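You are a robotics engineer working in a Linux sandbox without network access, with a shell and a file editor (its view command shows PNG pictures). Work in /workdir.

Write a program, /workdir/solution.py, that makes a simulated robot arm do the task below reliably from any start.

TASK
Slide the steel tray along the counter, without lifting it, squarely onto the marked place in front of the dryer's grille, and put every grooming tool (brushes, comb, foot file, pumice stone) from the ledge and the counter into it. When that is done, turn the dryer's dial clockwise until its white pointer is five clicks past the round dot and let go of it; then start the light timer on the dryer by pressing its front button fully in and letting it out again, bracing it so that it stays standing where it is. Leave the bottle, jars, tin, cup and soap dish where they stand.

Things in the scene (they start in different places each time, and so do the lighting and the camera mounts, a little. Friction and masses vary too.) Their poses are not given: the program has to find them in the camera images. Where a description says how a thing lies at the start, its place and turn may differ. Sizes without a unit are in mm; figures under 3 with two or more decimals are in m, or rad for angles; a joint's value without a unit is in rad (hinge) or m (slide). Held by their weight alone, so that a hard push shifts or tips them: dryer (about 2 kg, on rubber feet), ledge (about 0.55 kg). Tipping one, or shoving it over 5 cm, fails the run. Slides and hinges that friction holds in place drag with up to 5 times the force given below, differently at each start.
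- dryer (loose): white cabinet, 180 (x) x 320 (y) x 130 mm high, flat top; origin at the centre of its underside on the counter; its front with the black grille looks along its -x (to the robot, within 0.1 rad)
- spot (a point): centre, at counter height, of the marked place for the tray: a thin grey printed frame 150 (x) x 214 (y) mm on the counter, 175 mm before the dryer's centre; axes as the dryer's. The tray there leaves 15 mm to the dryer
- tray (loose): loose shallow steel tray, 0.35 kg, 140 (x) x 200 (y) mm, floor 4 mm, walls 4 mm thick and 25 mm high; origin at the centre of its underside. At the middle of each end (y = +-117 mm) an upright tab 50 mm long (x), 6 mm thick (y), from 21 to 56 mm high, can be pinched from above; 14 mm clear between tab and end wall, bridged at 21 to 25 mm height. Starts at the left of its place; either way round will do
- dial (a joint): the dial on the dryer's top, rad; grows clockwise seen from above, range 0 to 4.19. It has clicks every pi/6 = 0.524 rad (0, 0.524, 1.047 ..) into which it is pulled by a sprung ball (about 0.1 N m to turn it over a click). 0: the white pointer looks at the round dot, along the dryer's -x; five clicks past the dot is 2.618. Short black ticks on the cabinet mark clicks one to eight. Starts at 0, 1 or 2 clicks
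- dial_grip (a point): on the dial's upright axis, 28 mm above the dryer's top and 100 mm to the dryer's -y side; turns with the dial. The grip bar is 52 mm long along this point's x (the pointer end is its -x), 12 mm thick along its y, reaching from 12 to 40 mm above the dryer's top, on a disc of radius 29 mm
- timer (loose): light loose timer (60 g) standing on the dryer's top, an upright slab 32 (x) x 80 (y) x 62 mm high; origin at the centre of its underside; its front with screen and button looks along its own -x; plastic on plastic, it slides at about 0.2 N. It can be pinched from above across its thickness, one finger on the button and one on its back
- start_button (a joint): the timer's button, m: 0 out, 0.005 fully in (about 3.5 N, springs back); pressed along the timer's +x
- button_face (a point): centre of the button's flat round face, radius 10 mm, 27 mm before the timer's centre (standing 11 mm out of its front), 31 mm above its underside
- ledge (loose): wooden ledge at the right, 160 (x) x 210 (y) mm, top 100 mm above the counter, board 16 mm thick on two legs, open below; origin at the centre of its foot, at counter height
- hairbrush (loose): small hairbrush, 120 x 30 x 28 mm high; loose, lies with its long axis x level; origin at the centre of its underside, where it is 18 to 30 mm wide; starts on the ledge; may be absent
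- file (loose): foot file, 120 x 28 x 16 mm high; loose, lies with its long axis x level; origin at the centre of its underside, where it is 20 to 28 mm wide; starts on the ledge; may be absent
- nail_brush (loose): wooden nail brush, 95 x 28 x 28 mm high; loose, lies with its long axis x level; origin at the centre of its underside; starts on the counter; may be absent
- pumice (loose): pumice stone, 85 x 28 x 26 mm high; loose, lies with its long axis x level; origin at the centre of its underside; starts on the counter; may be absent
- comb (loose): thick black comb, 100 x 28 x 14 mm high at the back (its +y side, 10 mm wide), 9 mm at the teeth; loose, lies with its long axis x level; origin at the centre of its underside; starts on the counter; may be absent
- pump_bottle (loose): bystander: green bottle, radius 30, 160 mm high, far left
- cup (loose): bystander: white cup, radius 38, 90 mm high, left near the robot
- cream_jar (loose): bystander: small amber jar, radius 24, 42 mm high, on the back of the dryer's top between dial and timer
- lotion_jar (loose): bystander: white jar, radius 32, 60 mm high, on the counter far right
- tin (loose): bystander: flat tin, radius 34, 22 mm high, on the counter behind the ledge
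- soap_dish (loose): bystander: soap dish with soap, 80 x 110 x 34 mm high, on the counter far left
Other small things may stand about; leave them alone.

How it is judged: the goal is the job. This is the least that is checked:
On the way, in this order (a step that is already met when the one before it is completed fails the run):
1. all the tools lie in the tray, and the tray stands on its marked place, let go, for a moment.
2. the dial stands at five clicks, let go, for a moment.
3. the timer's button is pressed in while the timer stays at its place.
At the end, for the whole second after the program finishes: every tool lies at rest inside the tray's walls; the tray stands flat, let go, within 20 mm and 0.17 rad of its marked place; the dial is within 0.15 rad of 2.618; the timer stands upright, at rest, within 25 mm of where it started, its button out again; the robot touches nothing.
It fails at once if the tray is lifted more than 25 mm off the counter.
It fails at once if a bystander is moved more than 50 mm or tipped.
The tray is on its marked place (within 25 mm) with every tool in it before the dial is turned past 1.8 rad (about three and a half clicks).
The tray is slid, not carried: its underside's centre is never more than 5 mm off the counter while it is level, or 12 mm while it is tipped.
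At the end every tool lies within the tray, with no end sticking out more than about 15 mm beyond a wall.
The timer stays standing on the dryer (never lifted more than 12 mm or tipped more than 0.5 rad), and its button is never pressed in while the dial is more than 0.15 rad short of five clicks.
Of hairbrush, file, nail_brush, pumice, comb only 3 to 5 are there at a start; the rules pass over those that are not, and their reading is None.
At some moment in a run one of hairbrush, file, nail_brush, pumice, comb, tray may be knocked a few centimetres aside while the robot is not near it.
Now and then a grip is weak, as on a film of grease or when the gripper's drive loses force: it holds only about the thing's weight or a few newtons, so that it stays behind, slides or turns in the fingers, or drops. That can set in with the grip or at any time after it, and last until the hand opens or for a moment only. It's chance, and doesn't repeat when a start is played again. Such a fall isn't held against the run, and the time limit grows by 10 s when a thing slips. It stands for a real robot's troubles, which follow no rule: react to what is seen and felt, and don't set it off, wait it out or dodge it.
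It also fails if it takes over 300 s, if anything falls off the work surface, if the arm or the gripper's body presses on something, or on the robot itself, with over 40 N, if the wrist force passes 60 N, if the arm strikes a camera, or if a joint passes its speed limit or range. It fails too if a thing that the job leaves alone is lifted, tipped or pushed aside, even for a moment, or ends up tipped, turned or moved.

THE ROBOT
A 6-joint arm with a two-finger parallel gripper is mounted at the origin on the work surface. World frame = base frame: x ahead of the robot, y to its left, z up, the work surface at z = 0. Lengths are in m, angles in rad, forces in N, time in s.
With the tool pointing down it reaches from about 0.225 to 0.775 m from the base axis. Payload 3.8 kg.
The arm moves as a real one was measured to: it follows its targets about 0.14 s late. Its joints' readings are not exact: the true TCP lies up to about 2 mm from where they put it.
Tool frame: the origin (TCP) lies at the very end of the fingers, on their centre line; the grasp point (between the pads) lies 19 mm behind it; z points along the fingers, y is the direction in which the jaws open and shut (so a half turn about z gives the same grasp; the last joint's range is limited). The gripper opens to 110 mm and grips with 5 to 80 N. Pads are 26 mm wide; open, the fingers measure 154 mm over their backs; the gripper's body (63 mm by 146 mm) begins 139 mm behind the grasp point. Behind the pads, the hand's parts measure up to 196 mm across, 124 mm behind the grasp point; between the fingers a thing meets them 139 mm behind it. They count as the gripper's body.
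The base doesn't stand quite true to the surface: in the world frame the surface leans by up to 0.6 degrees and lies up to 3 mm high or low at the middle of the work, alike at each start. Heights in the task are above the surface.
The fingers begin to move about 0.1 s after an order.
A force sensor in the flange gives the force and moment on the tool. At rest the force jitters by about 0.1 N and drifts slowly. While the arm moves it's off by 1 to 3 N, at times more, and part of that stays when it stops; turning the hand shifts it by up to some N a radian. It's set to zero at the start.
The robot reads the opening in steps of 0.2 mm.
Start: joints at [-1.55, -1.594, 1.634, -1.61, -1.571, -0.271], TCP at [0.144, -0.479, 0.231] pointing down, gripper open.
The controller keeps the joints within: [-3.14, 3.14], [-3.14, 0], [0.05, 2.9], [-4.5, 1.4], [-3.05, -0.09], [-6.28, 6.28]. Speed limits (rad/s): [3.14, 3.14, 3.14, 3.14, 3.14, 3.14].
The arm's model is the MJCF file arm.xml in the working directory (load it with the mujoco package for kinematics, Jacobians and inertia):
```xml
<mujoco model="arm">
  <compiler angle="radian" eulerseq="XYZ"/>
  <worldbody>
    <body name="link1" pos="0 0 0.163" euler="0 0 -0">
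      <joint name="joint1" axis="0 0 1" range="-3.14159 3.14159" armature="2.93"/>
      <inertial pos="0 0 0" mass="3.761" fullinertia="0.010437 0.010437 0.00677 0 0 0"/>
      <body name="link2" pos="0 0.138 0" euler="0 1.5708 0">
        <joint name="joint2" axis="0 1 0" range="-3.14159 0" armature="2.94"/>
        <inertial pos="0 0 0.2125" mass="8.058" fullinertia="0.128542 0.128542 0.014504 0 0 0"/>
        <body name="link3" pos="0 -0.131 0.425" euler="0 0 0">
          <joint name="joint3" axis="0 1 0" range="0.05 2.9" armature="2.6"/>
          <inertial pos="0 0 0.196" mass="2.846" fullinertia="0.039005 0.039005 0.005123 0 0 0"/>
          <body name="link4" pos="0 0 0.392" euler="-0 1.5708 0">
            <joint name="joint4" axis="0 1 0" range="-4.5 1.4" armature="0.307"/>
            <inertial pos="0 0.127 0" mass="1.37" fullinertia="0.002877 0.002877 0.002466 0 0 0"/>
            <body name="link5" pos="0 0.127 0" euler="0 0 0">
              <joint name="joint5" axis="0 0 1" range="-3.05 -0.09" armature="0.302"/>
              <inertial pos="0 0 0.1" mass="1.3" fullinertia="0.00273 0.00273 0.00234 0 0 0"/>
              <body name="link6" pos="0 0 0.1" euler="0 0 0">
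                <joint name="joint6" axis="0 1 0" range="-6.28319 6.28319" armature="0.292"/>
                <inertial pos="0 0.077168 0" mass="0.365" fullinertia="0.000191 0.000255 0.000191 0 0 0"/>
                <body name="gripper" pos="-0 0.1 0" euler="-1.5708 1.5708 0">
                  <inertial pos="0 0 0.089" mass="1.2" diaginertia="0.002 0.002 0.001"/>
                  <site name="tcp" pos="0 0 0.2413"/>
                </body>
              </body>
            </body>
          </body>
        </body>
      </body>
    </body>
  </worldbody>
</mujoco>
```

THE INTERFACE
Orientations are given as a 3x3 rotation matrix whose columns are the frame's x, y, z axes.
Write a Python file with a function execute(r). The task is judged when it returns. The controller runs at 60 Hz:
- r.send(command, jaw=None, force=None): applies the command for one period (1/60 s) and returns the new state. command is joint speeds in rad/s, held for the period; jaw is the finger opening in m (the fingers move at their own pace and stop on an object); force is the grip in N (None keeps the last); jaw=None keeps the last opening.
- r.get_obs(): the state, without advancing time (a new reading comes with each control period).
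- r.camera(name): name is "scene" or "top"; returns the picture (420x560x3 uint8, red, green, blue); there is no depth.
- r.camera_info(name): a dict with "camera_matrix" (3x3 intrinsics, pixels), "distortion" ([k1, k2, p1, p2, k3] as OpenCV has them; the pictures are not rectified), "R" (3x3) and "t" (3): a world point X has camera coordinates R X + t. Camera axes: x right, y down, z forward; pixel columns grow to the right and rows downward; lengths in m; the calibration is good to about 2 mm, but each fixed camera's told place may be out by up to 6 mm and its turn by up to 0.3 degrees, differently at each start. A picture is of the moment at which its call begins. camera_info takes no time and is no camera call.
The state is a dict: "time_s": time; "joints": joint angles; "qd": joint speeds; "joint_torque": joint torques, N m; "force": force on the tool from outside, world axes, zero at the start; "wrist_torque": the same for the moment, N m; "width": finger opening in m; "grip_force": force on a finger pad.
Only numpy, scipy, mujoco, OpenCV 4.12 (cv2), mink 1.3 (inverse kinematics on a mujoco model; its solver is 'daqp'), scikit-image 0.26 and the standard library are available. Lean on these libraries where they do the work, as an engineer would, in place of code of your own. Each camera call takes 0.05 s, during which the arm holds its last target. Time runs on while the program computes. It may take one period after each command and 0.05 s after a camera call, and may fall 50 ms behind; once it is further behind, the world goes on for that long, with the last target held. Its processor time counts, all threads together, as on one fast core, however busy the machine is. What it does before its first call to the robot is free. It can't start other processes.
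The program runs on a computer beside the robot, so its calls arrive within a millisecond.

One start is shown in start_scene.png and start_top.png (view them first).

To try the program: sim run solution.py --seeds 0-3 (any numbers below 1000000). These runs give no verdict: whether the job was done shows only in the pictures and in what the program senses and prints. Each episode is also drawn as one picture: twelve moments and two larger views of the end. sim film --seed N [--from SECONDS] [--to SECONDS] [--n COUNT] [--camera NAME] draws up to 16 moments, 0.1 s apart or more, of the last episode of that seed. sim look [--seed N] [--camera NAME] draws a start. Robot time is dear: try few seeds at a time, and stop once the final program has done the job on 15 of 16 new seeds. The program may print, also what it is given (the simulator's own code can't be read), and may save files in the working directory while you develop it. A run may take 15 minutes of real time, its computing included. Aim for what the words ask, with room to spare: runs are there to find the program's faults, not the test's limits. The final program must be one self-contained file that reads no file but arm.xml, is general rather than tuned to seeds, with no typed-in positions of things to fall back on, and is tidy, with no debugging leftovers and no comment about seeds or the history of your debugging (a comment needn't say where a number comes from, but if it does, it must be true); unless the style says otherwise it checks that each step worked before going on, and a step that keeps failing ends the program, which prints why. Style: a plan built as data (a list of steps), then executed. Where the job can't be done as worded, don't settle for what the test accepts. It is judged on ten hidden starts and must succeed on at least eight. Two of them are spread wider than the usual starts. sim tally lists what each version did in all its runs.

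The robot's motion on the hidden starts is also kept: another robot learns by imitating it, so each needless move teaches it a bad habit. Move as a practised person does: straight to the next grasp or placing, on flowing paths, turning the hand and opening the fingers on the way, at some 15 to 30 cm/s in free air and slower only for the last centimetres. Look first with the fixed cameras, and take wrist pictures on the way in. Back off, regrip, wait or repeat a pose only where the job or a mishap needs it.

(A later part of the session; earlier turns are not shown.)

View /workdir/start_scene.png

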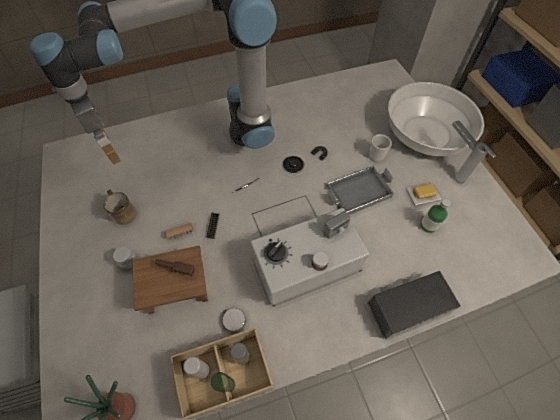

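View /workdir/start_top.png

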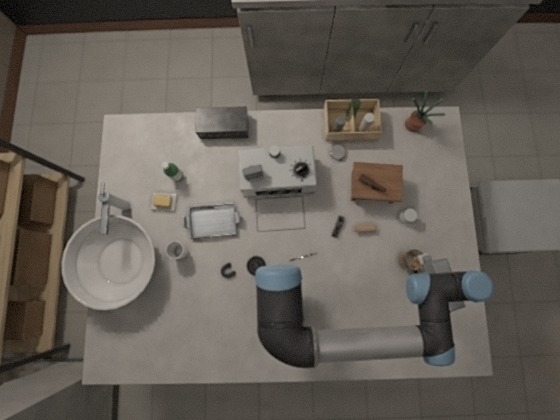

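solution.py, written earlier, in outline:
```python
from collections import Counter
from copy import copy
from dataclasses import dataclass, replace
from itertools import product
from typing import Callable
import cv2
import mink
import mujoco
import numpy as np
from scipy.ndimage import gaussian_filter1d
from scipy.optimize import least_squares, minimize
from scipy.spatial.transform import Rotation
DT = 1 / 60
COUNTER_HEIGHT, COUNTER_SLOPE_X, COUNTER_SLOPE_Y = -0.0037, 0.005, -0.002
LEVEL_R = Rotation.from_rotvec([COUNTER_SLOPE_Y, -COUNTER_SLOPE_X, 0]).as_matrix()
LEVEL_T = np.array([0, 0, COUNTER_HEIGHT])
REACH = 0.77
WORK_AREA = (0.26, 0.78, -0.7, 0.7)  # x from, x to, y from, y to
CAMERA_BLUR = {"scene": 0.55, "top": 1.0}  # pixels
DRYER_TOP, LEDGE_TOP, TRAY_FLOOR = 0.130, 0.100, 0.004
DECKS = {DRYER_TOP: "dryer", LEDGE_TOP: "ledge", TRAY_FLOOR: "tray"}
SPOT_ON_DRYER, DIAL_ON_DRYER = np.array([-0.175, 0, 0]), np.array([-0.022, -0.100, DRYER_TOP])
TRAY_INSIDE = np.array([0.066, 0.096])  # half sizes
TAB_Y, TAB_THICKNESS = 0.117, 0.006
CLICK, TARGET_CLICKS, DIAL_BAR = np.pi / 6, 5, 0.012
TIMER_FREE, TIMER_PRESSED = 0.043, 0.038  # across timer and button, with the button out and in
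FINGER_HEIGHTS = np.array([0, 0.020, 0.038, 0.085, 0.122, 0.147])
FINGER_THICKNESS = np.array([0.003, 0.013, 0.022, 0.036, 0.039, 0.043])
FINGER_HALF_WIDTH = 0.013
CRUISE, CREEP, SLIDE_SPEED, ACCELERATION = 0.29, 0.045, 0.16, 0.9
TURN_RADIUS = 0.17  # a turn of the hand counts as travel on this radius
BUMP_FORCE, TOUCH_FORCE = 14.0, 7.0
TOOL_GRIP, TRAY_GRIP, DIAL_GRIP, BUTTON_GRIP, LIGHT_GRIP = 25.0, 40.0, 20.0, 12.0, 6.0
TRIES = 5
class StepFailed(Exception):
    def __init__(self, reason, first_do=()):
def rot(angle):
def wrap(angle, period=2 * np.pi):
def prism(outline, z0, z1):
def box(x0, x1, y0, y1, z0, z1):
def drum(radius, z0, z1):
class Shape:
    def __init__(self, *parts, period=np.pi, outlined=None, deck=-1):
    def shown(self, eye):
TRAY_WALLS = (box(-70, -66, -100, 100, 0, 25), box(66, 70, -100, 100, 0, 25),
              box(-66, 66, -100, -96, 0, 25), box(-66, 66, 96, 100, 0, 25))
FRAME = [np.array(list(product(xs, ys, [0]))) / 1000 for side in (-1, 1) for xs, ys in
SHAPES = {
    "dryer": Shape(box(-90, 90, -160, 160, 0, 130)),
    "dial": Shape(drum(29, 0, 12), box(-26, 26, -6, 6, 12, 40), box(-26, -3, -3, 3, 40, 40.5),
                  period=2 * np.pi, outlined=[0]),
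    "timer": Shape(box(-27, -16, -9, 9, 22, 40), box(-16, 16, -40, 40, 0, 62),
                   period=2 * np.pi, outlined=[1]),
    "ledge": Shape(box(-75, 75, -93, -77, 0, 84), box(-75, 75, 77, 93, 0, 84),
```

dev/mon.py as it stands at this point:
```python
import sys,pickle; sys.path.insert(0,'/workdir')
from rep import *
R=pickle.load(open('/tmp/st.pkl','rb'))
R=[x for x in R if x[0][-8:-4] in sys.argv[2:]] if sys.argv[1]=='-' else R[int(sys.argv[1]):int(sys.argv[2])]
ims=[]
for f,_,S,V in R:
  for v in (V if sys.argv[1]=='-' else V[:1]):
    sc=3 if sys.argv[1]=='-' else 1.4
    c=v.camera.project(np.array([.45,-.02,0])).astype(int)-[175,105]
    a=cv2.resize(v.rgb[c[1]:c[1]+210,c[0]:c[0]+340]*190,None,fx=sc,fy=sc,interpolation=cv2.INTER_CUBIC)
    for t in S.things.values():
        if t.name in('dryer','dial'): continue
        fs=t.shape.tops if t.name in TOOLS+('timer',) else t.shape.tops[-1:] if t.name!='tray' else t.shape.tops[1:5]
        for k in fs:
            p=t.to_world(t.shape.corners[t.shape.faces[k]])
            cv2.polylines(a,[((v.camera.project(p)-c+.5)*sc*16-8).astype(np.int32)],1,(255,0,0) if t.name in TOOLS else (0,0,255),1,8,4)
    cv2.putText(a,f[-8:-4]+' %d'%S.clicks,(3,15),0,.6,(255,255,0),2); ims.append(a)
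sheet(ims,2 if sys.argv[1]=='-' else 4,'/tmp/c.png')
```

```bash
cd /workdir && sed -i 's/else V\[:1\])/else V[int(sys.argv[3]):][:1])/' dev/mon.py && python dev/mon.py 20 40 1; cp /tmp/c.png /tmp/c1.png;  python dev/mon.py 40 60 1; cp /tmp/c.png /tmp/c2.png; python dev/mon.py - g039 g040 g067; python - <<'E'
import sys,pickle; sys.path.insert(0,'/workdir')
from solution import *
R=pickle.load(open('/tmp/st.pkl','rb'))
print(' '.join('%s%s'%(x[0][-8:-4],x[2].light.round(2)) for x in R))
E
```

View /tmp/c1.png

View /tmp/c2.png

View /tmp/c.png

```text
g000[-0.36  0.41  1.38] g001[-0.07  1.05  1.51] g002[-0.75 -0.16  1.63] g003[0.71 1.24 1.55] g004[1.07 0.55 1.07] g005[0.17 0.93 1.45] g006[-0.61  0.    1.4 ] g007[1.65 0.27 1.61] g008[0.04 0.85 1.41] g009[-0.51 -1.    1.7 ] g010[-0.32 -0.36  1.25] g011[-0.28  0.51  1.41] g012[0.56 1.   1.63] g013[ 0.71 -1.11  1.38] g014[ 0.28 -0.94  1.49] g015[ 1.05 -0.82  1.75] g016[0.18 0.81 1.38] g017[ 1.48 -0.64  1.78] g018[ 0.39 -0.9   1.51] g019[-0.86  0.03  1.48] g032[1.39 0.61 1.49] g033[-0.45 -0.76  1.64] g034[ 1.89 -0.69  2.42] g035[1.44 0.34 1.59] g036[ 1.44 -0.74  1.64] g037[0.66 0.85 1.43] g038[-0.26 -0.04  1.26] g039[ 1.89 -0.2   1.54] g040[1.4  1.31 1.89] g041[ 1.39 -0.91  1.5 ] g042[-0.47 -0.41  1.42] g043[ 0.64 -1.04  1.5 ] g044[0.42 0.92 1.61] g045[-0.16  0.39  1.41] g046[-0.75 -0.23  1.69] g047[ 1.22 -0.92  1.48] g048[ 1.74 -0.28  1.81] g049[0.16 1.24 1.68] g050[ 2.14 -0.98  1.93] g051[ 1.16 -0.75  1.73] g052[0.25 0.89 1.4 ] g053[ 1.39 -0.02  1.52] g054[ 1.46 -0.52  1.26] g055[-0.28  0.63  1.6 ] g056[0.9  0.96 1.39] g057[ 1.43 -0.54  1.49] g058[-0.98  0.55  1.64] g059[1.55 0.9  1.75] g060[1.18 0.65 1.15] g061[0.76 0.97 1.28] g062[-0.04 -1.06  1.46] g063[-0.19  1.01  1.42] g064[ 0.35 -0.93  1.15] g065[ 0.75 -0.88  1.24] g066[-1.57  0.58  2.33] g067[-0.76  0.96  1.78] g068[-0.74  0.91  1.78] g069[-0.15  0.62  1.17] g070[-1.33  0.05  2.5 ] g071[1.33 0.57 1.23] 2541[-0.18  0.35  1.18] 3229[ 0.85 -0.77  1.43] 3473[1.43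 0.55 1.73] 4347[0.68 1.13 1.47] 4623[-0.13 -0.99  1.89] 5460[0.41 0.96 1.68] 5740[-0.05  1.05  1.49] 5907[-0.65 -0.17  1.52] 6010[-0.37  0.42  1.39] 6659[ 1.37 -0.84  1.24] 8228[-0.12 -0.89  1.66] 9569[1.05 0.53 1.05]
```

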